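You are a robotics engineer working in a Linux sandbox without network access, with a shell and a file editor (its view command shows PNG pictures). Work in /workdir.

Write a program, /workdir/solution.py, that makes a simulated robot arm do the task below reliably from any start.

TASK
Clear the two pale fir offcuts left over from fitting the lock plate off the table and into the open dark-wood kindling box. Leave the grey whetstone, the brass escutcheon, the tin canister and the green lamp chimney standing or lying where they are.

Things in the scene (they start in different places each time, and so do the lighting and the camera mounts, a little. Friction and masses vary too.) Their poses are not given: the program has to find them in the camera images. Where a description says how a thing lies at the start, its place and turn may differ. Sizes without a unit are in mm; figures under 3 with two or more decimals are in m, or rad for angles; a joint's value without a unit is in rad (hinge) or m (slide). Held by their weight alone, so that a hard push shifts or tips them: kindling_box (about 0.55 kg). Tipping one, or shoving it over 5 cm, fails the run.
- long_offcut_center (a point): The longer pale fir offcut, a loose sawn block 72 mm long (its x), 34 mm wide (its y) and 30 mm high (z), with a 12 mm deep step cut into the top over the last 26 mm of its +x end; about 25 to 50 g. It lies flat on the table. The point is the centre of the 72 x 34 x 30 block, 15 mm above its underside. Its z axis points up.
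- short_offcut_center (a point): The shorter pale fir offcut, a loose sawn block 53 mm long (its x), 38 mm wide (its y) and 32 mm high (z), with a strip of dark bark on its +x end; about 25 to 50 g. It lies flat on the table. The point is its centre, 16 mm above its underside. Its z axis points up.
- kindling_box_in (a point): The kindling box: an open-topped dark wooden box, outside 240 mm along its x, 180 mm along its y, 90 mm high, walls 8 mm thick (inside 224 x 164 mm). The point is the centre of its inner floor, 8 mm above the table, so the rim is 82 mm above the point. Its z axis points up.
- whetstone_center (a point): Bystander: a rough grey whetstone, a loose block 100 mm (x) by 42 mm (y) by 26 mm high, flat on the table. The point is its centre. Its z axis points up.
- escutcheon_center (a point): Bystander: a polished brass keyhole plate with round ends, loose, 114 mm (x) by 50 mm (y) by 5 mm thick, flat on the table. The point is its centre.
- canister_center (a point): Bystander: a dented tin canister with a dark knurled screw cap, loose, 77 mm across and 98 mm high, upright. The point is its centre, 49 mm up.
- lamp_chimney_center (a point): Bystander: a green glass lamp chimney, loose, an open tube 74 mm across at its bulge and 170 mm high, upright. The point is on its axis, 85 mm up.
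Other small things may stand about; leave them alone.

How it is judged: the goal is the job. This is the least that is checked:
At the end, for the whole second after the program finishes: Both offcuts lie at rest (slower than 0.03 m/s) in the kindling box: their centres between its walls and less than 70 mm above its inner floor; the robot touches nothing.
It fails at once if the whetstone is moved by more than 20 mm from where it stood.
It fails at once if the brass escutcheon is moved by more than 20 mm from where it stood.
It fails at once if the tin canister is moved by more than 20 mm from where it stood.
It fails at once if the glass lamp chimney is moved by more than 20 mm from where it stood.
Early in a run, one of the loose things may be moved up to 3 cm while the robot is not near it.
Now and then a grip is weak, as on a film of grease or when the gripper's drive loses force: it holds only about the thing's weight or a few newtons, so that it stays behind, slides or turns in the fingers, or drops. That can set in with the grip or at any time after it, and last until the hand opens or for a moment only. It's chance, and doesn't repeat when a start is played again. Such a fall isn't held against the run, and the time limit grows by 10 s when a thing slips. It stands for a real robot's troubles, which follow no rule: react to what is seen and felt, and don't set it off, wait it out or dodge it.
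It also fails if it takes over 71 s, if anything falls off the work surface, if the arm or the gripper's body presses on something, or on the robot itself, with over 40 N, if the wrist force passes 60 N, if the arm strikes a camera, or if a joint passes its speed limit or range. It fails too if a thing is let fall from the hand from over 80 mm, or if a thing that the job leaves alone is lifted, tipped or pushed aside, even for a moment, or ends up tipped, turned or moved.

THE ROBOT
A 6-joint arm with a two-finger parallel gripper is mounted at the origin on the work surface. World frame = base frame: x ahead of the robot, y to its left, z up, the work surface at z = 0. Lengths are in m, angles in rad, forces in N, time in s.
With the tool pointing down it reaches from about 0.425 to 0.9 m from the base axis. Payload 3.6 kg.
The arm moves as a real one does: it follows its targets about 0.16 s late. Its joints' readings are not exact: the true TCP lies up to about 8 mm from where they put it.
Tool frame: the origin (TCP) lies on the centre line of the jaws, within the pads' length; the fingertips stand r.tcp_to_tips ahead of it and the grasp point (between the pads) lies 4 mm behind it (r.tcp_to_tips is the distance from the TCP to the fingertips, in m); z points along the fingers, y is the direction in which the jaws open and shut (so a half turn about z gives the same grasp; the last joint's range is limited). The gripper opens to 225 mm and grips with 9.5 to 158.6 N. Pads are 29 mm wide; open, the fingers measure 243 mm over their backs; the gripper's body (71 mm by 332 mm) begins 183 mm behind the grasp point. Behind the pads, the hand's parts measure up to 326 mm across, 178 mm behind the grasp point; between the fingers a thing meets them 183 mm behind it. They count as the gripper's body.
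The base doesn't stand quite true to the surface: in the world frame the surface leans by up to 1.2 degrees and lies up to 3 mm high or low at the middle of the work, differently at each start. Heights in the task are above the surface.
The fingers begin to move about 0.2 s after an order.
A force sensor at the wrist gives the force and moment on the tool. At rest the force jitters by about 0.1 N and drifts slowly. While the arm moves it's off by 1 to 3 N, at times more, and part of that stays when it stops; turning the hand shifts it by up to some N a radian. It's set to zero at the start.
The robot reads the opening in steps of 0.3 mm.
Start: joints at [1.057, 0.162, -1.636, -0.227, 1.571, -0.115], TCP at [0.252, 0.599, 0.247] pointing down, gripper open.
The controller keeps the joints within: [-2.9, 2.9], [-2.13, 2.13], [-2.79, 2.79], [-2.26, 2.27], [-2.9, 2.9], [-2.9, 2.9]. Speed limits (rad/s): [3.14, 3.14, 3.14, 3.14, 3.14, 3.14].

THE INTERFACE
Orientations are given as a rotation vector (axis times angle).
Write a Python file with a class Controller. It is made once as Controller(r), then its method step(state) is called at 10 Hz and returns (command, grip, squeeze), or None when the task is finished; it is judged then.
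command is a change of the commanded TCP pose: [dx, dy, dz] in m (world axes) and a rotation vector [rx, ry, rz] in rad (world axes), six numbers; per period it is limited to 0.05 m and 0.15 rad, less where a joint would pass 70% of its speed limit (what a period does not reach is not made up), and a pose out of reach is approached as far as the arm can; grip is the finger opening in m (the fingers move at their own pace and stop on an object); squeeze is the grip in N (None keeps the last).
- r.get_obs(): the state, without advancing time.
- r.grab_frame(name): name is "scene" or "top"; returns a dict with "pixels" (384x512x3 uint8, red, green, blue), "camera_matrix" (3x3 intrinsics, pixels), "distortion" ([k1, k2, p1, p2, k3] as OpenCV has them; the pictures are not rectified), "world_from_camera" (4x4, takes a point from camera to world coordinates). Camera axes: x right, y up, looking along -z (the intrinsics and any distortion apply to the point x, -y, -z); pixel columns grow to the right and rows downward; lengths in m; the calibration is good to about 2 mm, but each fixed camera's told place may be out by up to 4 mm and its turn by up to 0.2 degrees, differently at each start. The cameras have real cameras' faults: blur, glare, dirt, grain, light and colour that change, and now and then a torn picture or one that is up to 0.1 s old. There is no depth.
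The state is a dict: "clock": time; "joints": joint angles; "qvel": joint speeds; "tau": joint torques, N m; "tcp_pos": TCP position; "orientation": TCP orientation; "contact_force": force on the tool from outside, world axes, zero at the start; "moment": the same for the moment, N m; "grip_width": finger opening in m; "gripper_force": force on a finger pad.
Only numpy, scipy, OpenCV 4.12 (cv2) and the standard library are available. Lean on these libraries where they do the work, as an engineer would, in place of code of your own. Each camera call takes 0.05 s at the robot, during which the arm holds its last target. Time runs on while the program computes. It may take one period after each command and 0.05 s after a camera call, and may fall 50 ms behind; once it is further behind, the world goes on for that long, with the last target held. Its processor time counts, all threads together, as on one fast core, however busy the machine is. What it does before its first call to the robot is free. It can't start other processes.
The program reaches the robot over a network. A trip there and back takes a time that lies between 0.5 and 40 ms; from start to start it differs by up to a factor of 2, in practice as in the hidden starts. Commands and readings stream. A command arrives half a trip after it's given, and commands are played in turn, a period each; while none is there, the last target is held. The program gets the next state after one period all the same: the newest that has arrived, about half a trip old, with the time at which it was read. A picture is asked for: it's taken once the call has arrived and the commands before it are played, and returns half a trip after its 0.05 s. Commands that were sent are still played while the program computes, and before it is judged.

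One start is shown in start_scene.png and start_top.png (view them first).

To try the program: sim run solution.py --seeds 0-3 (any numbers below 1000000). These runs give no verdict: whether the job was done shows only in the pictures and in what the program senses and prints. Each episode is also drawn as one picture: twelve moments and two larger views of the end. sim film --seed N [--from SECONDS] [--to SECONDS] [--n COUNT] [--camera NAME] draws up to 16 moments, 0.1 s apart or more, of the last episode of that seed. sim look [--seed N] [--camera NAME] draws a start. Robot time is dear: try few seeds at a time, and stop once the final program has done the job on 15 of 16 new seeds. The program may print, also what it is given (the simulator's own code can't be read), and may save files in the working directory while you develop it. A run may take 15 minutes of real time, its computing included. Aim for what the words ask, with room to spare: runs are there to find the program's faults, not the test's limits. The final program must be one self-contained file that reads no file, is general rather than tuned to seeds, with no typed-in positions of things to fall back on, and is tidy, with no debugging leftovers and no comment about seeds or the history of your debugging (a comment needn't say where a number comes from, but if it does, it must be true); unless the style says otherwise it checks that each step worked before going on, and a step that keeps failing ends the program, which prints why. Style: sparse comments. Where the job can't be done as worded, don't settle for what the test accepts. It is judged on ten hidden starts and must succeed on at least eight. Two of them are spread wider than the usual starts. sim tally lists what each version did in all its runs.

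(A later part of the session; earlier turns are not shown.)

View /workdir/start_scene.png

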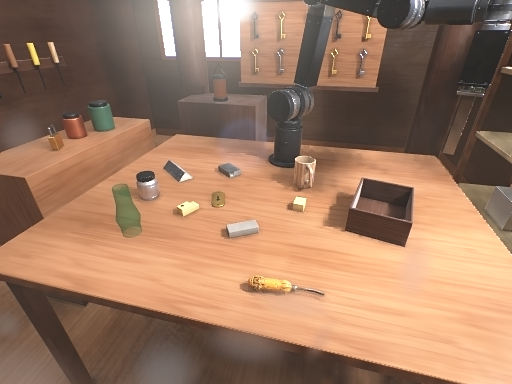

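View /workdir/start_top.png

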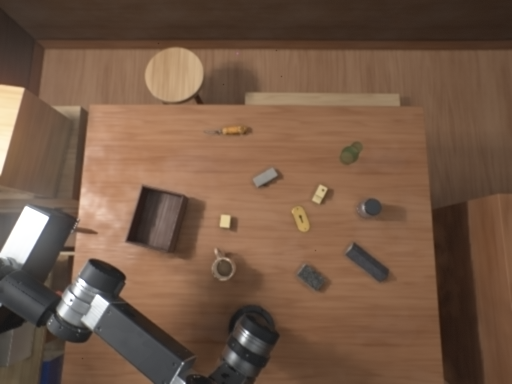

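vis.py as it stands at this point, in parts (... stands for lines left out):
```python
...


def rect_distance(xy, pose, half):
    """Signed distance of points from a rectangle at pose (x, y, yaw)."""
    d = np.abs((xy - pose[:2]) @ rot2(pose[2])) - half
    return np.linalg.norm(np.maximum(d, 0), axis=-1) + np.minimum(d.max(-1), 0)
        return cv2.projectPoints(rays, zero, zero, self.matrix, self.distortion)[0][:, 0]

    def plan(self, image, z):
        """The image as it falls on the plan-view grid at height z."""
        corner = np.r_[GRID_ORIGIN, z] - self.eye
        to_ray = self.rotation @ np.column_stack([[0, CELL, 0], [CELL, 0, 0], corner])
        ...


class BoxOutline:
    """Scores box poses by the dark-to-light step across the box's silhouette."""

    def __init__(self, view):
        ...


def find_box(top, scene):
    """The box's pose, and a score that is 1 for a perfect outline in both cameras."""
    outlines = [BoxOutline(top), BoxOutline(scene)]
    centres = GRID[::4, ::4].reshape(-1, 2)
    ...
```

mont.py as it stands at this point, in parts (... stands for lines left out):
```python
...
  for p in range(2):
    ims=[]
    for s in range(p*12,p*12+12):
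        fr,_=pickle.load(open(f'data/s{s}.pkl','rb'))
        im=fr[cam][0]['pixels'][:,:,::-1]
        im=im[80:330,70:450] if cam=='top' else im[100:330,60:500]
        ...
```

```bash
cd /workdir; cat > solution.py <<'E'
"""Moves the two fir offcuts into the kindling box: look, pick, place, look again."""
from dataclasses import dataclass
from itertools import product

import cv2
import numpy as np
from scipy import ndimage, optimize
from scipy.spatial.transform import Rotation

cv2.setNumThreads(1)

OFFCUT_COUNT = 2
BOX_HALF = np.array([0.120, 0.090])
BOX_HEIGHT, BOX_WALL = 0.090, 0.008
CANISTER_HEIGHT, CHIMNEY_HEIGHT, ROUND_RADIUS = 0.098, 0.170, 0.040
PAD_HALF_WIDTH, FINGER_THICKNESS = 0.0145, 0.009

# Heights of the fingertips above the table.
TRAVEL_HEIGHT, CARRY_HEIGHT, GRASP_HEIGHT = 0.210, 0.140, 0.010
SQUEEZE = 18.0
HELD_WIDTH = (0.022, 0.085)
RELEASE_GAP = 0.009

PERIOD = 0.1
SPEED, ACCELERATION, TURN_RATE = 0.42, 1.0, 1.3
CREEP_SPEED = 0.010
WRIST_RANGE = 2.4
MAX_FAILURES = 5

# Plan-view grid: rows run along x, columns along y.
CELL = 0.003
GRID_ORIGIN = np.array([0.10, -0.81])
GRID_SHAPE = (320, 540)
GRID = GRID_ORIGIN + CELL * np.moveaxis(np.indices(GRID_SHAPE), 0, -1)
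GRID_RADIUS = np.linalg.norm(GRID, axis=-1)
WORK_AREA = (GRID_RADIUS > 0.3) & (GRID_RADIUS < 0.95) & (GRID[..., 0] > 0.2) & (np.abs(GRID[..., 1]) < 0.64)


class StepFailed(Exception):
    """A step did not work; the program looks again and retries."""


# ---------------------------------------------------------------- geometry

def rot2(angle):
    c, s = np.cos(angle), np.sin(angle)
    return np.array([[c, -s], [s, c]])


def wrap(angle, period):
    return (angle + period / 2) % period - period / 2


def azimuth(xy):
    return np.arctan2(xy[1], xy[0])


def rect_distance(xy, pose, half):
    """Signed distance of points from a rectangle at pose (x, y, yaw)."""
    d = np.abs((xy - pose[:2]) @ rot2(pose[2])) - half
    return np.linalg.norm(np.maximum(d, 0), axis=-1) + np.minimum(d.max(-1), 0)


def lattice(xs, ys):
    return np.stack(np.meshgrid(xs, ys), -1).reshape(-1, 2)


def arc(start, end, shares):
    """Points of a path that sweeps round the base, so that it stays within reach."""
    ends = np.array([[np.hypot(*p[:2]), azimuth(p)] for p in (start, end)])
    radius, angle = (ends[0] + np.outer(shares, ends[1] - ends[0])).T
    return np.column_stack([radius * np.cos(angle), radius * np.sin(angle)])


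def lookup(plan, xy):
    index = np.moveaxis((xy - GRID_ORIGIN) / CELL, -1, 0)
    return ndimage.map_coordinates(plan, index, order=1, mode="nearest")


def brightest(plan):
    return GRID[WORK_AREA][plan[WORK_AREA].argmax()]


# ---------------------------------------------------------------- vision

class View:
    """Three or more frames of one camera merged into one picture."""

    def __init__(self, frames):
        stack = np.array([f["pixels"] for f in frames])
        # Leaving out each pixel's extremes rejects a torn frame.
        image = (stack.sum(0, dtype=np.float32) - stack.max(0) - stack.min(0)) / (len(frames) - 2)
        self.matrix = np.array(frames[0]["camera_matrix"], float)
        self.distortion = np.array(frames[0]["distortion"], float)
        pose = np.array(frames[0]["world_from_camera"], float)
        self.eye = pose[:3, 3]
        self.rotation = np.diag([1.0, -1.0, -1.0]) @ pose[:3, :3].T
        ground = cv2.medianBlur(image.round().astype(np.uint8), 41).astype(np.float32)
        self.log = np.log(cv2.GaussianBlur(image, (0, 0), 0.6) + 8)
        red, green, blue = cv2.split(self.log - np.log(cv2.GaussianBlur(ground, (0, 0), 3) + 8))
        # Against the surroundings: how much lighter, how much less red, how much more blue.
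        self.contrast = cv2.merge([green, green - red, blue - green])

    def project(self, points):
        rays = (np.reshape(points, (-1, 3)) - self.eye) @ self.rotation.T
        zero = np.zeros(3)
        return cv2.projectPoints(rays, zero, zero, self.matrix, self.distortion)[0][:, 0]

    def plan(self, image, z):
        """The image as it falls on the plan-view grid at height z."""
        corner = np.r_[GRID_ORIGIN, z] - self.eye
        to_ray = self.rotation @ np.column_stack([[0, CELL, 0], [CELL, 0, 0], corner])
        maps = cv2.initUndistortRectifyMap(self.matrix, self.distortion, np.linalg.inv(to_ray),
                                           np.eye(3), GRID_SHAPE[::-1], cv2.CV_32FC1)
        return cv2.remap(image, *maps, cv2.INTER_LINEAR, borderMode=cv2.BORDER_REPLICATE)


class BoxOutline:
    """Scores box poses by the dark-to-light step across the box's silhouette."""

    def __init__(self, view):
        self.eye = view.eye[:2]
        red = np.ascontiguousarray(view.log[..., 0])
        self.rim_and_foot = np.stack([view.plan(red, BOX_HEIGHT), view.plan(red, 0.0)]).ravel()

    def score(self, centres, yaw, gap):
        def flat(xy):
            return (xy / CELL).round().astype(int) @ [GRID_SHAPE[1], 1]

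        total, base, turn = 0.0, flat(centres - GRID_ORIGIN), rot2(yaw)
        for normal in np.array([[1, 0], [0, 1], [-1, 0], [0, -1]]):
            side = (normal + np.outer(np.linspace(-0.88, 0.88, 7), normal[::-1])) * BOX_HALF @ turn.T
            out = turn @ normal
            shows_foot = (self.eye - centres - side.mean(0)) @ out > 0
            index = base + shows_foot * GRID_RADIUS.size
            outer, inner = (self.rim_and_foot.take(index + flat(side + d * out)[:, None], mode="clip")
                            for d in (gap, -gap))
            total = total + np.tanh((outer - inner) / 0.2).mean(0) / 4
        return total

    def refine(self, pose, reach):
        span = np.arange(-reach, reach + 1e-6, CELL)
        centres = pose[:2] + lattice(span, span)
        yaws = pose[2] + np.linspace(-0.15, 0.15, 11)
        scores = np.array([self.score(centres, a, 0.005) + self.score(centres, a, 0.009) for a in yaws]) / 2
        i, j = np.unravel_index(scores.argmax(), scores.shape)
        return np.r_[centres[j], yaws[i]], scores.max()


def find_box(top, scene):
    """The box's pose, and a score that is 1 for a perfect outline in both cameras."""
    outlines = [BoxOutline(top), BoxOutline(scene)]
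    centres = GRID[::4, ::4][WORK_AREA[::4, ::4]]
    yaws = np.arange(0, np.pi, np.pi / 20)
    scores = np.array([sum(o.score(centres, a, 0.014) for o in outlines) for a in yaws])
    found = []
    for _ in range(4):
        i, j = np.unravel_index(scores.argmax(), scores.shape)
        scores[np.ix_(np.abs(wrap(yaws - yaws[i], np.pi)) < 0.4,
                      np.linalg.norm(centres - centres[j], axis=1) < 0.03)] = -np.inf
        poses, values = zip(*(o.refine(np.r_[centres[j], yaws[i]], 0.018) for o in outlines))
        found.append((np.mean(poses, 0), np.mean(values)))
    return max(found, key=lambda f: f[1])


CORNERS = np.array(list(product((0, 1), repeat=3)))
FACES = np.array([[1, 5, 7, 3], [0, 1, 3, 2], [4, 6, 7, 5], [0, 4, 5, 1], [2, 3, 7, 6]])
NORMALS = np.array([[0, 0, 1], [-1, 0, 0], [1, 0, 0], [0, -1, 0], [0, 1, 0]])


class Shape:
    """A block resting on one face; steps lists (x from, x to, height) if its top is not level."""

    def __init__(self, length, width, height, steps=None):
        self.half, self.height = np.array([length, width]) / 2, height
        self.parts = [np.array([x0, -width / 2, 0]) + CORNERS * [x1 - x0, width, h]
                      for x0, x1, h in steps or [(-length / 2, length / 2, height)]]
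        self.stepped = steps is not None

    def turns(self, xy):
        return [np.r_[xy, a] for a in np.arange(12 if self.stepped else 6) * np.pi / 6]


FLAT = [Shape(0.072, 0.034, 0.030, [(-0.036, 0.010, 0.030), (0.010, 0.036, 0.018)]), Shape(0.053, 0.038, 0.032)]
TUMBLED = [Shape(0.072, 0.030, 0.034), Shape(0.034, 0.030, 0.072),
           Shape(0.053, 0.032, 0.038), Shape(0.038, 0.032, 0.053)]
LOOK_ALIKES = [Shape(0.104, 0.048, 0.005), Shape(0.100, 0.042, 0.026)]  # escutcheon, whetstone


@dataclass
class Fit:
    shape: Shape
    pose: np.ndarray
    gain: float  # contrast that the shape explains
    quality: float  # the same, as a share of the contrast on and around it
    colour: np.ndarray


class Patch:
    """A piece of a picture in which shapes are fitted, each face with a colour of its own."""

    def __init__(self, view, xy, radius, floor=0.0):
        self.view, self.floor = view, floor
        centre = np.r_[xy, floor + 0.015]
        size = int(radius * view.matrix[0, 0] / ((centre - view.eye) @ view.rotation[2])) + 1
        u, v = np.mgrid[-size:size + 1, -size:size + 1]
        self.disc = np.hypot(u, v) <= size
        pixels = np.stack([u, v], -1)[self.disc] + view.project(centre)[0].round()
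        self.pixels = np.clip(pixels, 0, np.array(view.contrast.shape[1::-1]) - 1)
        column, row = self.pixels.astype(int).T
        self.raw = view.contrast[row, column]
        self.data = np.tanh(self.raw * [1.7, 5.0, 2.5])
        self.data[:, 0] = np.maximum(self.data[:, 0], -0.15)  # shadows count for little
        self.data -= np.median(self.data, 0)

    def render(self, shape, pose):
        """How much of each pixel the top and each of the four sides cover."""
        turn = np.eye(3)
        turn[:2, :2] = rot2(pose[2])
        parts = [p @ turn.T + [pose[0], pose[1], self.floor] for p in shape.parts]
        parts.sort(key=lambda p: ((p.mean(0) - self.view.eye)[:2] ** 2).sum())
        layers = np.zeros((len(FACES), len(self.pixels)))
        for part in parts:
            facing = ((self.view.eye - part[FACES[:, 0]]) * (NORMALS @ turn.T)).sum(1) > 0
            quads = self.view.project(part)[FACES[facing]]
            edges = quads[:, [1, 2, 3, 0]] - quads
            inward = edges[..., ::-1] * [1, -1] / (np.linalg.norm(edges, axis=-1, keepdims=True) + 1e-9)
            depth = inward @ self.pixels.T - (inward * quads).sum(-1, keepdims=True)
            ramp = np.clip(depth / 2.2 + 0.5, 0, 1)
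            cover = np.maximum(ramp[:, :2] + ramp[:, 2:] - 1, 0).prod(1)
            layers[facing] += np.minimum(cover, np.maximum(1 - layers.sum(0), 0))
        return layers

    def residual(self, shape, pose):
        layers = self.render(shape, pose)
        colours = np.linalg.solve(layers @ layers.T + np.eye(len(layers)), layers @ self.data)
        return (self.data - layers.T @ colours).ravel()

    def fit(self, shape, starts):
        start = min(starts, key=lambda p: (self.residual(shape, p) ** 2).sum())
        scale = np.array([0.01, 0.01, 0.3])
        result = optimize.least_squares(lambda q: self.residual(shape, start + (q - 1) * scale), np.ones(3),
                                        method="lm", diff_step=0.02, ftol=1e-3, xtol=5e-3, max_nfev=12)
        pose = start + (result.x - 1) * scale
        layers = self.render(shape, pose)
        body = np.zeros_like(self.disc)
        body[self.disc] = layers.sum(0) > 0.5
        near = ndimage.binary_dilation(body, iterations=3)[self.disc]
        energy = (self.data ** 2).sum(1)
        explained = energy - (result.fun.reshape(-1, 3) ** 2).sum(1)
        upper = layers[0] ** 4
        return Fit(shape, pose, explained.sum(), explained[near].sum() / (energy[near].sum() + 1e-6),
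                   upper @ self.raw / (upper.sum() + 1e-6))

    def refit(self, fit):
        return self.fit(fit.shape, [fit.pose + [dx, 0, a] for dx in (-0.012, 0, 0.012) for a in (0, np.pi)])


def pale_spots(top):
    light, unred, blue = cv2.split(top.plan(top.contrast, 0.03))
    pale = np.clip(np.minimum(light, 4 * unred) + np.minimum(blue, 0), 0, 1)
    pale = cv2.GaussianBlur(pale, (0, 0), 4)
    peaks = (pale == cv2.dilate(pale, np.ones((15, 15)))) & (pale > 0.025) & WORK_AREA
    return GRID[peaks][np.argsort(-pale[peaks])[:7]]


def likeness(fit, rival_gain):
    """About 1.5 for an offcut, and 1.2 or less for other things."""
    light, unred, blue = fit.colour
    if light < 0.06 or unred < 0.04 or blue < -0.8 * unred:
        return 0.0
    greyness = np.clip(1 - (light - blue) / unred, 0, 1)
    return fit.quality + 0.5 * min(fit.gain / (rival_gain + 1e-6), 1.15) - 0.15 * greyness


@dataclass
class Offcut:
    top: Fit
    scene: Fit | None
    centre: np.ndarray  # of its underside


def locate(fit, top, scene):
    """Combines the two cameras' lines of sight with the nominal table height."""
    side = Patch(scene, fit.pose[:2], 0.06).refit(fit)
    if side.quality < 0.55 or (np.abs(side.pose - fit.pose)[:2] > [0.032, 0.018]).any():
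        return Offcut(fit, None, np.r_[fit.pose[:2], 0.0])
    rows, values = [np.array([[0, 0, 1 / 0.004]])], [[0.0]]
    for view, seen, error in ((top, fit, 0.004), (scene, side, 0.0035)):
        point = np.r_[seen.pose[:2], 0.0]
        ray = (point - view.eye) / np.linalg.norm(point - view.eye)
        rows.append((np.eye(3) - np.outer(ray, ray)) / error)
        values.append(rows[-1] @ point)
    return Offcut(fit, side, np.linalg.lstsq(np.vstack(rows), np.concatenate(values), rcond=None)[0])


class Survey:
    """What the cameras show while the arm is out of the way."""

    def __init__(self, top, scene, shapes):
        self.top, self.scene = top, scene
        self.box, score = find_box(top, scene)
        if score < 0.5:
            raise StepFailed("the kindling box is not to be seen")
        self.find_offcuts(shapes)
        self.find_obstacles()

    def find_offcuts(self, shapes):
        found = []
        for xy in pale_spots(self.top):
            if any(rect_distance(xy, f.pose, f.shape.half) < 0.006 for _, f, _ in found):
                continue
            inside = rect_distance(xy, self.box, BOX_HALF) < 0
            patch = Patch(self.top, xy, 0.075, BOX_WALL * inside)
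            fit = max((patch.fit(s, s.turns(xy)) for s in shapes), key=lambda f: f.gain)
            rival_gain = max(patch.fit(s, s.turns(xy)).gain for s in LOOK_ALIKES)
            score = likeness(fit, rival_gain)
            if score > (1.2 if inside else 1.27):
                found.append((score, fit, inside))
            if sum(f[0] > 1.4 for f in found) == OFFCUT_COUNT:
                break
        found = sorted(found, key=lambda f: -f[0])[:OFFCUT_COUNT]
        self.boxed = [fit for _, fit, inside in found if inside]
        self.loose = [locate(fit, self.top, self.scene) for _, fit, inside in found if not inside]

    def find_obstacles(self):
        top = self.top
        _, unred, blue = cv2.split(top.plan(top.contrast, 0.0))
        strength = cv2.GaussianBlur(np.hypot(np.maximum(unred, 0) / 0.1, np.minimum(blue, 0) / 0.14), (0, 0), 1)
        outlined = (strength > 0.4) & (strength > 0.45 * cv2.dilate(strength, np.ones((11, 11))))
        self.clutter = ndimage.binary_propagation(outlined & (strength > 0.7), mask=outlined)

        light, unred, blue = cv2.split(top.plan(top.contrast, 0.4 * CHIMNEY_HEIGHT))
        self.chimney = brightest(cv2.GaussianBlur(unred - np.maximum(blue, 0) - np.maximum(light, 0), (0, 0), 8))
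        light, _, blue = cv2.split(top.plan(top.contrast, CANISTER_HEIGHT))
        cap = np.clip(np.minimum(blue, -light), 0, 0.25)
        edge = cv2.GaussianBlur(cap, (0, 0), 2)
        ring = [np.roll(edge, (17 * rot2(a)[0]).round().astype(int), (0, 1)) for a in np.arange(16) * np.pi / 8]
        self.canister = brightest(cv2.GaussianBlur(cap, (0, 0), 6) - np.max(ring, 0))

    def tall_distance(self, xy):
        rounds = [np.linalg.norm(xy - c, axis=-1) - ROUND_RADIUS for c in (self.chimney, self.canister)]
        return np.min(rounds + [rect_distance(xy, self.box, BOX_HALF)], 0)

    def clutter_distance(self, fit):
        """Plan of the distance to anything seen on the table but this offcut."""
        lean = (fit.pose[:2] - self.top.eye[:2]) * fit.shape.height / self.top.eye[2]
        others = self.clutter.copy()
        cells = GRID[others]
        others[others] = np.minimum(rect_distance(cells, fit.pose, fit.shape.half),
                                    rect_distance(cells - lean, fit.pose, fit.shape.half)) > 0.006
        others = ndimage.binary_opening(others, np.ones((5, 5)))
        return ndimage.distance_transform_edt(~others) * CELL


# ---------------------------------------------------------------- planning

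@dataclass
class Grasp:
    offcut: Offcut
    xy: np.ndarray
    yaw: float
    opening: float
    load_half: np.ndarray  # of offcut and releasing fingers: along the pads, along the jaws
    fingers: np.ndarray  # points of the table that the fingers pass over
    clearance: float
    score: float


def plan_grasp(survey, offcut):
    """Chooses the faces, the place along them and the opening that leave the fingers most room."""
    fit, grasps = offcut.top, []
    clutter = survey.clutter_distance(fit)
    for endwise, shift, gap in product((0, 1), (0, -0.005, 0.005, -0.01, 0.01), (0.021, 0.018, 0.015, 0.012, 0.009)):
        along, across = fit.shape.half[::-1] if endwise else fit.shape.half
        if abs(shift) > along - 0.012:
            continue
        yaw = fit.pose[2] + endwise * np.pi / 2
        sweep = np.linspace(across + 0.004, across + gap + FINGER_THICKNESS, 5)
        fingers = lattice(shift + np.linspace(-1, 1, 5) * PAD_HALF_WIDTH, np.r_[-sweep, sweep])
        fingers = fit.pose[:2] + fingers @ rot2(yaw).T
        clearance = min(lookup(clutter, fingers).min(), survey.tall_distance(fingers).min())
        score = (min(0.8 * clearance, gap) + 0.05 * min(clearance, 0.04) - 0.25 * abs(shift)
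                 - endwise * (0.006 if fit.shape.stepped else 0.003))
        load_half = np.array([along + abs(shift), across + RELEASE_GAP + FINGER_THICKNESS])
        grasps.append(Grasp(offcut, offcut.centre[:2] + shift * rot2(yaw)[:, 0], yaw, 2 * (across + gap),
                            load_half, fingers, clearance, score))
    return max(grasps, key=lambda g: g.score)


def plan_place(box, boxed, load_half, yaw_now):
    """The spot and yaw in the box with most room, and that room."""
    turn = rot2(box[2])
    taken = [(f.pose, f.shape.half) for f in boxed]
    if not taken:
        kept_free = turn @ [0.065, 0] * np.sign(turn[:, 0] @ box[:2])
        taken = [(np.r_[box[:2] + kept_free, box[2]], np.array([0.036, 0.036]))]
    spots = lattice(np.linspace(-0.075, 0.075, 31), np.linspace(-0.05, 0.05, 21))
    options = []
    for quarter in (0, 1):
        half = load_half[::-1] if quarter else load_half
        room = (BOX_HALF - BOX_WALL - np.abs(spots) - half).min(1)
        load = box[:2] + (spots[:, None] + lattice(*[np.linspace(-1, 1, 5)] * 2) * half) @ turn.T
        for pose, size in taken:
            room = np.minimum(room, rect_distance(load, pose, size).min(1) + 0.008)
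        yaw = box[2] + quarter * np.pi / 2
        score = room - 0.15 * np.abs(spots[:, 1]) - 0.003 * abs(wrap(yaw - yaw_now, np.pi))
        i = score.argmax()
        options.append((score[i], box[:2] + turn @ spots[i], yaw, room[i]))
    return max(options, key=lambda o: o[0])[1:]


def has_changed(survey, grasp, scene):
    """Whether the offcut has moved, or something has come where the fingers will go down."""
    before = grasp.offcut.scene
    if before is None:
        return False
    now = Patch(scene, before.pose[:2], 0.06).refit(before)
    shift = now.pose - before.pose
    if np.hypot(0.7 * shift[0], shift[1]) > 0.005 or abs(wrap(shift[2], np.pi)) > 0.25 or now.quality < 0.4:
        return True
    spots = grasp.fingers + before.pose[:2] - grasp.offcut.top.pose[:2]
    column, row = scene.project(np.c_[spots, np.full(len(spots), 0.005)]).T
    old, new = (ndimage.map_coordinates(cv2.GaussianBlur(v.contrast[..., 1], (0, 0), 1.2), [row, column], order=1)
                for v in (survey.scene, scene))
    return ((new > 0.12) & (old < 0.03)).sum() >= 3


# ---------------------------------------------------------------- motion

class Controller:
    def __init__(self, r):
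        self.r = r
        self.state = None
        self.script = self.run()

    def step(self, state):
        self.state = state
        return next(self.script, None)

    def run(self):
        self.target, self.yaw = self.measured()
        self.look_pose = self.target.copy()
        self.grip = self.state["grip_width"]
        self.shapes = FLAT
        self.changes_seen = 0
        failures = 0
        while failures < MAX_FAILURES:
            try:
                yield from self.stand_clear()
                survey = Survey(self.view("top", 5), self.view("scene", 4), self.shapes)
                if len(survey.boxed) == OFFCUT_COUNT:
                    print("Done: both offcuts are seen in the box.")
                    return
                if not survey.loose:
                    raise StepFailed(f"{len(survey.boxed)} offcut(s) seen in the box and none on the table")
                grasp = max((plan_grasp(survey, o) for o in survey.loose), key=lambda g: g.score)
                yield from self.pick(survey, grasp)
                yield from self.place(survey, grasp)
            except StepFailed as reason:
                failures += 1
                print(f"{self.state['clock']:.1f} s: {reason}")
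        yield from self.stand_clear()
        print(f"Giving up after {failures} failed steps, listed above.")

    def pick(self, survey, grasp):
        if grasp.clearance < 0.002:
            raise StepFailed("no room for the fingers beside the offcut")
        table = grasp.offcut.centre[2]
        self.grip = grasp.opening
        yield from self.move(grasp.xy, TRAVEL_HEIGHT, self.nearest_yaw(grasp.yaw, grasp.xy))
        if survey.tall_distance(grasp.fingers).min() < 0.008:
            feel_from = CANISTER_HEIGHT + 0.01
        else:
            feel_from = grasp.offcut.top.shape.height + 0.010
        yield from self.move(grasp.xy, CARRY_HEIGHT - 0.01)
        yield from self.settle()
        if self.changes_seen < 2 and has_changed(survey, grasp, self.view("scene", 4)):
            self.changes_seen += 1
            raise StepFailed("something has moved since the last look")

        self.shapes = FLAT + TUMBLED
        if (yield from self.lower(table + feel_from, table + GRASP_HEIGHT)) and self.height() > table + 0.024:
            raise StepFailed("a finger came down on something")
        self.grip = 0.0
        yield from self.wait_for_fingers()
        if not self.holding():
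            self.grip = grasp.opening
            yield from self.wait_for_fingers()
            raise StepFailed("the fingers did not close on the offcut")
        yield from self.move(grasp.xy, CARRY_HEIGHT, speed=0.2, loaded=True)

    def place(self, survey, grasp):
        box, score = find_box(self.view("top", 3), self.view("scene", 3))
        if score < 0.6 or not 0.01 < np.linalg.norm((box - survey.box)[:2]) < 0.05:
            box = survey.box
        xy, yaw, room = plan_place(box, survey.boxed, grasp.load_half, self.yaw)
        passing = np.linalg.norm(arc(self.target, xy, np.linspace(0, 1, 40)) - survey.chimney, axis=1).min()
        height = TRAVEL_HEIGHT + 0.01 if passing < ROUND_RADIUS + 0.07 else CARRY_HEIGHT
        yield from self.move(self.target[:2], height, speed=0.2, loaded=True)
        yield from self.move(xy, height, self.nearest_yaw(yaw, xy), speed=0.3, loaded=True)
        yield from self.settle()
        self.check_load()
        resting = BOX_WALL + GRASP_HEIGHT
        yield from self.lower(resting + (0.022 if room > 0.015 else 0.06), resting + 0.002)
        self.grip = max(self.state["grip_width"], HELD_WIDTH[0]) + 2 * RELEASE_GAP
        yield from self.wait_for_fingers()

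    def stand_clear(self):
        """Rises and swings back to the start, where the arm hides nothing from the cameras."""
        if np.linalg.norm(self.target - self.look_pose) < 0.01:
            yield from self.hold(1)
            return
        yield from self.move(self.target[:2], TRAVEL_HEIGHT, speed=0.3)
        middle = azimuth(self.look_pose)
        yield from self.move(self.look_pose[:2], self.look_pose[2] - self.r.tcp_to_tips,
                             np.clip(self.yaw, middle - WRIST_RANGE, middle + WRIST_RANGE))
        yield from self.hold(1)

    def view(self, camera, count):
        return View([self.r.grab_frame(camera) for _ in range(count)])

    def measured(self):
        x_axis = Rotation.from_rotvec(self.state["orientation"]).apply([1, 0, 0])
        return np.array(self.state["tcp_pos"], float), azimuth(x_axis)

    def height(self):
        return self.state["tcp_pos"][2] - self.r.tcp_to_tips

    def holding(self):
        return HELD_WIDTH[0] < self.state["grip_width"] < HELD_WIDTH[1]

    def check_load(self):
        if self.state["grip_width"] < HELD_WIDTH[0]:
            raise StepFailed("the offcut slipped from the fingers")

    def nearest_yaw(self, yaw, xy):
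        options = [a for a in yaw + np.pi * np.arange(-4, 5) if abs(a - azimuth(xy)) < WRIST_RANGE]
        return min(options, key=lambda a: abs(a - self.yaw))

    def command(self, position, yaw):
        change = np.r_[position - self.target, 0, 0, yaw - self.yaw]
        self.target, self.yaw = position, yaw
        return change, self.grip, SQUEEZE

    def hold(self, periods):
        for _ in range(periods):
            yield self.command(self.target, self.yaw)

    def path(self, xy, height, yaw, speed):
        """Poses, one per period, of a move with a trapezoidal speed profile."""
        z, turn = height + self.r.tcp_to_tips, yaw - self.yaw
        sideways = np.linalg.norm(np.diff(arc(self.target, xy, np.linspace(0, 1, 9)), axis=0), axis=1).sum()
        wrist = turn - azimuth(xy) + azimuth(self.target)
        cruise = max(np.hypot(sideways, z - self.target[2]) / speed, max(abs(turn), abs(wrist)) / TURN_RATE)
        if cruise < 1e-3:
            return []
        ramp = min(speed / ACCELERATION, np.sqrt(cruise * speed / ACCELERATION))
        count = int(np.ceil((max(cruise, ramp) + ramp) / PERIOD))
        times = (np.arange(count) + 0.5) * PERIOD
        shares = np.cumsum(np.minimum(np.minimum(times, times[::-1]), ramp))
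        shares /= shares[-1]
        points = np.c_[arc(self.target, xy, shares), self.target[2] + shares * (z - self.target[2])]
        return list(zip(points, self.yaw + shares * turn))

    def move(self, xy, height, yaw=None, speed=SPEED, loaded=False):
        for pose in self.path(xy, height, self.yaw if yaw is None else yaw, speed):
            yield self.command(*pose)
            if loaded:
                self.check_load()

    def settle(self):
        """Waits for the arm, and makes up what the controller left out."""
        for _ in range(3):
            for waited in range(8):
                yield from self.hold(1)
                position, yaw = self.measured()
                error, turn = self.target - position, wrap(self.yaw - yaw, 2 * np.pi)
                if waited and np.linalg.norm(error) < 0.002 and abs(turn) < 0.02:
                    return
            goal, goal_yaw = self.target, self.yaw
            self.target, self.yaw = position, goal_yaw - turn
            yield from self.move(goal[:2], goal[2] - self.r.tcp_to_tips, goal_yaw, speed=0.1)
        if np.linalg.norm(error) > 0.008 and self.grip > 0:
            raise StepFailed("the arm cannot reach the offcut")

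    def lower(self, feel_from, height):
        """Goes down, slowly below feel_from. On a touch it backs off and returns True."""
        xy, rest = self.target[:2], np.array(self.state["contact_force"])
        quick = self.path(xy, feel_from, self.yaw, 0.15)
        count = int(np.ceil((feel_from - height) / (CREEP_SPEED * PERIOD)))
        heights = np.r_[np.linspace(feel_from, height, count + 1)[1:], height, height]
        slow = [(np.r_[xy, h + self.r.tcp_to_tips], self.yaw) for h in heights]
        for i, pose in enumerate(quick + slow):
            yield self.command(*pose)
            force = np.array(self.state["contact_force"]) - rest
            if force[2] > (7.0 if i < len(quick) + 3 else 4.0):
                yield self.command(np.r_[xy, self.state["tcp_pos"][2] + 0.003], self.yaw)
                yield from self.hold(3)
                return True
        return False

    def wait_for_fingers(self):
        yield from self.hold(3)
        for _ in range(20):
            width = self.state["grip_width"]
            yield from self.hold(1)
            if abs(self.state["grip_width"] - width) < 0.0005:
                return
E
cat > t3.py <<'E'
import pickle,time,sys
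from solution import *
import solution
np.set_printoptions(precision=3,suppress=True,linewidth=200)
def px(xy): return ((np.atleast_2d(xy)-GRID_ORIGIN)/CELL)[:,::-1]*2+.5
def rect(im,pose,half,col):
    c=np.array([[1,1],[1,-1],[-1,-1],[-1,1]])*half@rot2(pose[2]).T+pose[:2]
    cv2.polylines(im,[(px(c)*16).astype(np.int32)],True,col,1,cv2.LINE_AA,4)
def draw(sv):
    im=(np.exp(sv.top.plan(sv.top.log,0.01))-8).clip(0,255).astype(np.uint8)[:,:,::-1]
    im=cv2.resize(im,None,fx=2,fy=2)
    rect(im,sv.box,BOX_HALF,(0,255,0))
    for c in (sv.chimney,sv.canister): cv2.circle(im,tuple(px(c)[0].astype(int)),int(ROUND_RADIUS/CELL*2),(255,0,255),1)
    out=[]
    for f in sv.boxed: rect(im,f.pose,f.shape.half,(255,255,0))
    for o in sv.loose:
        g=plan_grasp(sv,o); rect(im,o.top.pose,o.top.shape.half,(255,0,0))
        for p in px(g.fingers): cv2.circle(im,tuple(p.astype(int)),0,(0,0,255),1)
        xy,yaw,room=plan_place(sv.box,sv.boxed,g.load_half,g.yaw)
        rect(im,np.r_[xy,yaw],g.load_half,(0,255,255))
        out.append('c=%s q%.2f sc%s open %.3f clr %.3f room %.3f'%(o.centre,o.top.quality,o.scene is not None,g.opening,g.clearance,room))
    return im[80:480,160:900][::-1,::-1].copy(),out
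if __name__=='__main__':
    ims=[]
    for s in range(24):
        fr,_=pickle.load(open(f'data/s{s}.pkl','rb'))
        t=time.process_time();sv=Survey(View(fr['top']),View(fr['scene']),FLAT);t=time.process_time()-t
        im,out=draw(sv);print(s,'%.2f'%t,len(sv.boxed),*out,sep=' | ');ims.append(im)
    for k in (0,1): cv2.imwrite(f'pics/{"ab"[k]}.png',np.vstack([np.hstack(ims[i:i+3]) for i in range(12*k,12*k+12,3)]))
E
OPENBLAS_NUM_THREADS=1 python3 t3.py
```

View /workdir/pics/a.png

View /workdir/pics/b.png

```text
0 | 0.62 | 0 | c=[0.613 0.009 0.003] q0.93 scTrue open 0.080 clr 0.062 room 0.045 | c=[0.464 0.055 0.003] q0.89 scTrue open 0.076 clr 0.073 room 0.037
1 | 0.64 | 0 | c=[ 0.445  0.072 -0.001] q0.92 scTrue open 0.080 clr 0.048 room 0.045 | c=[ 0.449 -0.263 -0.001] q0.90 scTrue open 0.076 clr 0.073 room 0.036
2 | 0.49 | 0 | c=[ 0.623 -0.217  0.   ] q0.92 scTrue open 0.076 clr 0.083 room 0.037 | c=[0.524 0.001 0.001] q0.92 scTrue open 0.080 clr 0.055 room 0.045
3 | 0.52 | 0 | c=[ 0.51  -0.219 -0.003] q0.93 scTrue open 0.080 clr 0.033 room 0.045 | c=[ 0.507  0.045 -0.   ] q0.89 scTrue open 0.076 clr 0.058 room 0.036
4 | 0.56 | 0 | c=[ 0.425 -0.198  0.005] q0.92 scTrue open 0.080 clr 0.146 room 0.045 | c=[ 0.638 -0.28   0.003] q0.90 scTrue open 0.076 clr 0.034 room 0.036
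5 | 0.69 | 0 | c=[ 0.611 -0.287 -0.002] q0.94 scTrue open 0.080 clr 0.093 room 0.045 | c=[ 0.581 -0.096  0.   ] q0.91 scTrue open 0.076 clr 0.086 room 0.036
6 | 0.67 | 0 | c=[ 0.577 -0.209  0.   ] q0.93 scTrue open 0.070 clr 0.023 room 0.037 | c=[0.491 0.016 0.001] q0.92 scTrue open 0.080 clr 0.054 room 0.045
7 | 0.47 | 0 | c=[ 0.523 -0.047  0.   ] q0.92 scTrue open 0.080 clr 0.041 room 0.045 | c=[ 0.522 -0.195  0.   ] q0.91 scTrue open 0.076 clr 0.069 room 0.036
8 | 0.68 | 0 | c=[ 0.587 -0.349 -0.001] q0.95 scTrue open 0.080 clr 0.033 room 0.045 | c=[ 0.424  0.022 -0.001] q0.92 scTrue open 0.076 clr 0.076 room 0.037
9 | 0.67 | 0 | c=[0.535 0.116 0.002] q0.93 scTrue open 0.076 clr 0.035 room 0.037 | c=[ 0.527 -0.187  0.001] q0.93 scTrue open 0.080 clr 0.035 room 0.045
10 | 0.72 | 0 | c=[ 0.483 -0.361 -0.001] q0.94 scTrue open 0.080 clr 0.039 room 0.045 | c=[ 0.488  0.089 -0.   ] q0.92 scTrue open 0.076 clr 0.065 room 0.036
11 | 0.79 | 0 | c=[ 0.613 -0.36  -0.001] q0.95 scTrue open 0.095 clr 0.032 room 0.037 | c=[ 0.448  0.072 -0.002] q0.90 scTrue open 0.076 clr 0.089 room 0.037
12 | 0.68 | 0 | c=[ 0.498 -0.241  0.001] q0.94 scTrue open 0.080 clr 0.039 room 0.045 | c=[ 0.516  0.125 -0.001] q0.90 scTrue open 0.076 clr 0.025 room 0.036
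13 | 0.55 | 0 | c=[ 0.629 -0.121  0.002] q0.94 scTrue open 0.080 clr 0.128 room 0.045 | c=[ 0.611 -0.319  0.002] q0.94 scTrue open 0.076 clr 0.053 room 0.037
14 | 0.56 | 0 | c=[0.534 0.047 0.   ] q0.91 scTrue open 0.076 clr 0.038 room 0.037 | c=[ 0.51  -0.066  0.   ] q0.91 scTrue open 0.080 clr 0.037 room 0.045
15 | 0.62 | 0 | c=[ 0.619 -0.045 -0.002] q0.93 scTrue open 0.080 clr 0.048 room 0.045 | c=[ 0.383 -0.378 -0.005] q0.91 scTrue open 0.076 clr 0.051 room 0.037
16 | 0.53 | 0 | c=[ 0.487 -0.244 -0.001] q0.96 scTrue open 0.095 clr 0.029 room 0.037 | c=[ 0.605 -0.138 -0.001] q0.93 scTrue open 0.076 clr 0.034 room 0.037
17 | 0.53 | 0 | c=[ 0.353 -0.295 -0.004] q0.94 scTrue open 0.080 clr 0.076 room 0.045 | c=[ 0.462  0.031 -0.001] q0.93 scTrue open 0.076 clr 0.054 room 0.037
18 | 0.76 | 0 | c=[ 0.531 -0.333 -0.001] q0.95 scTrue open 0.080 clr 0.055 room 0.045 | c=[ 0.556 -0.076 -0.001] q0.91 scTrue open 0.076 clr 0.041 room 0.037
19 | 0.73 | 0 | c=[ 0.613 -0.1    0.001] q0.94 scTrue open 0.080 clr 0.063 room 0.045 | c=[ 0.431 -0.15   0.001] q0.92 scTrue open 0.076 clr 0.049 room 0.036
20 | 0.55 | 0 | c=[0.68  0.007 0.001] q0.91 scTrue open 0.080 clr 0.120 room 0.045 | c=[ 0.506 -0.114  0.   ] q0.91 scTrue open 0.076 clr 0.074 room 0.036
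21 | 0.58 | 0 | c=[0.597 0.052 0.002] q0.93 scTrue open 0.080 clr 0.053 room 0.045 | c=[ 0.426 -0.142  0.003] q0.92 scTrue open 0.114 clr 0.044 room 0.028
22 | 0.48 | 0 | c=[ 0.425 -0.318 -0.001] q0.93 scTrue open 0.076 clr 0.044 room 0.037 | c=[ 0.556  0.012 -0.002] q0.92 scTrue open 0.080 clr 0.050 room 0.045
23 | 0.49 | 0 | c=[ 0.634 -0.175  0.002] q0.93 scTrue open 0.080 clr 0.109 room 0.045 | c=[0.428 0.047 0.   ] q0.90 scTrue open 0.076 clr 0.079 room 0.037
```

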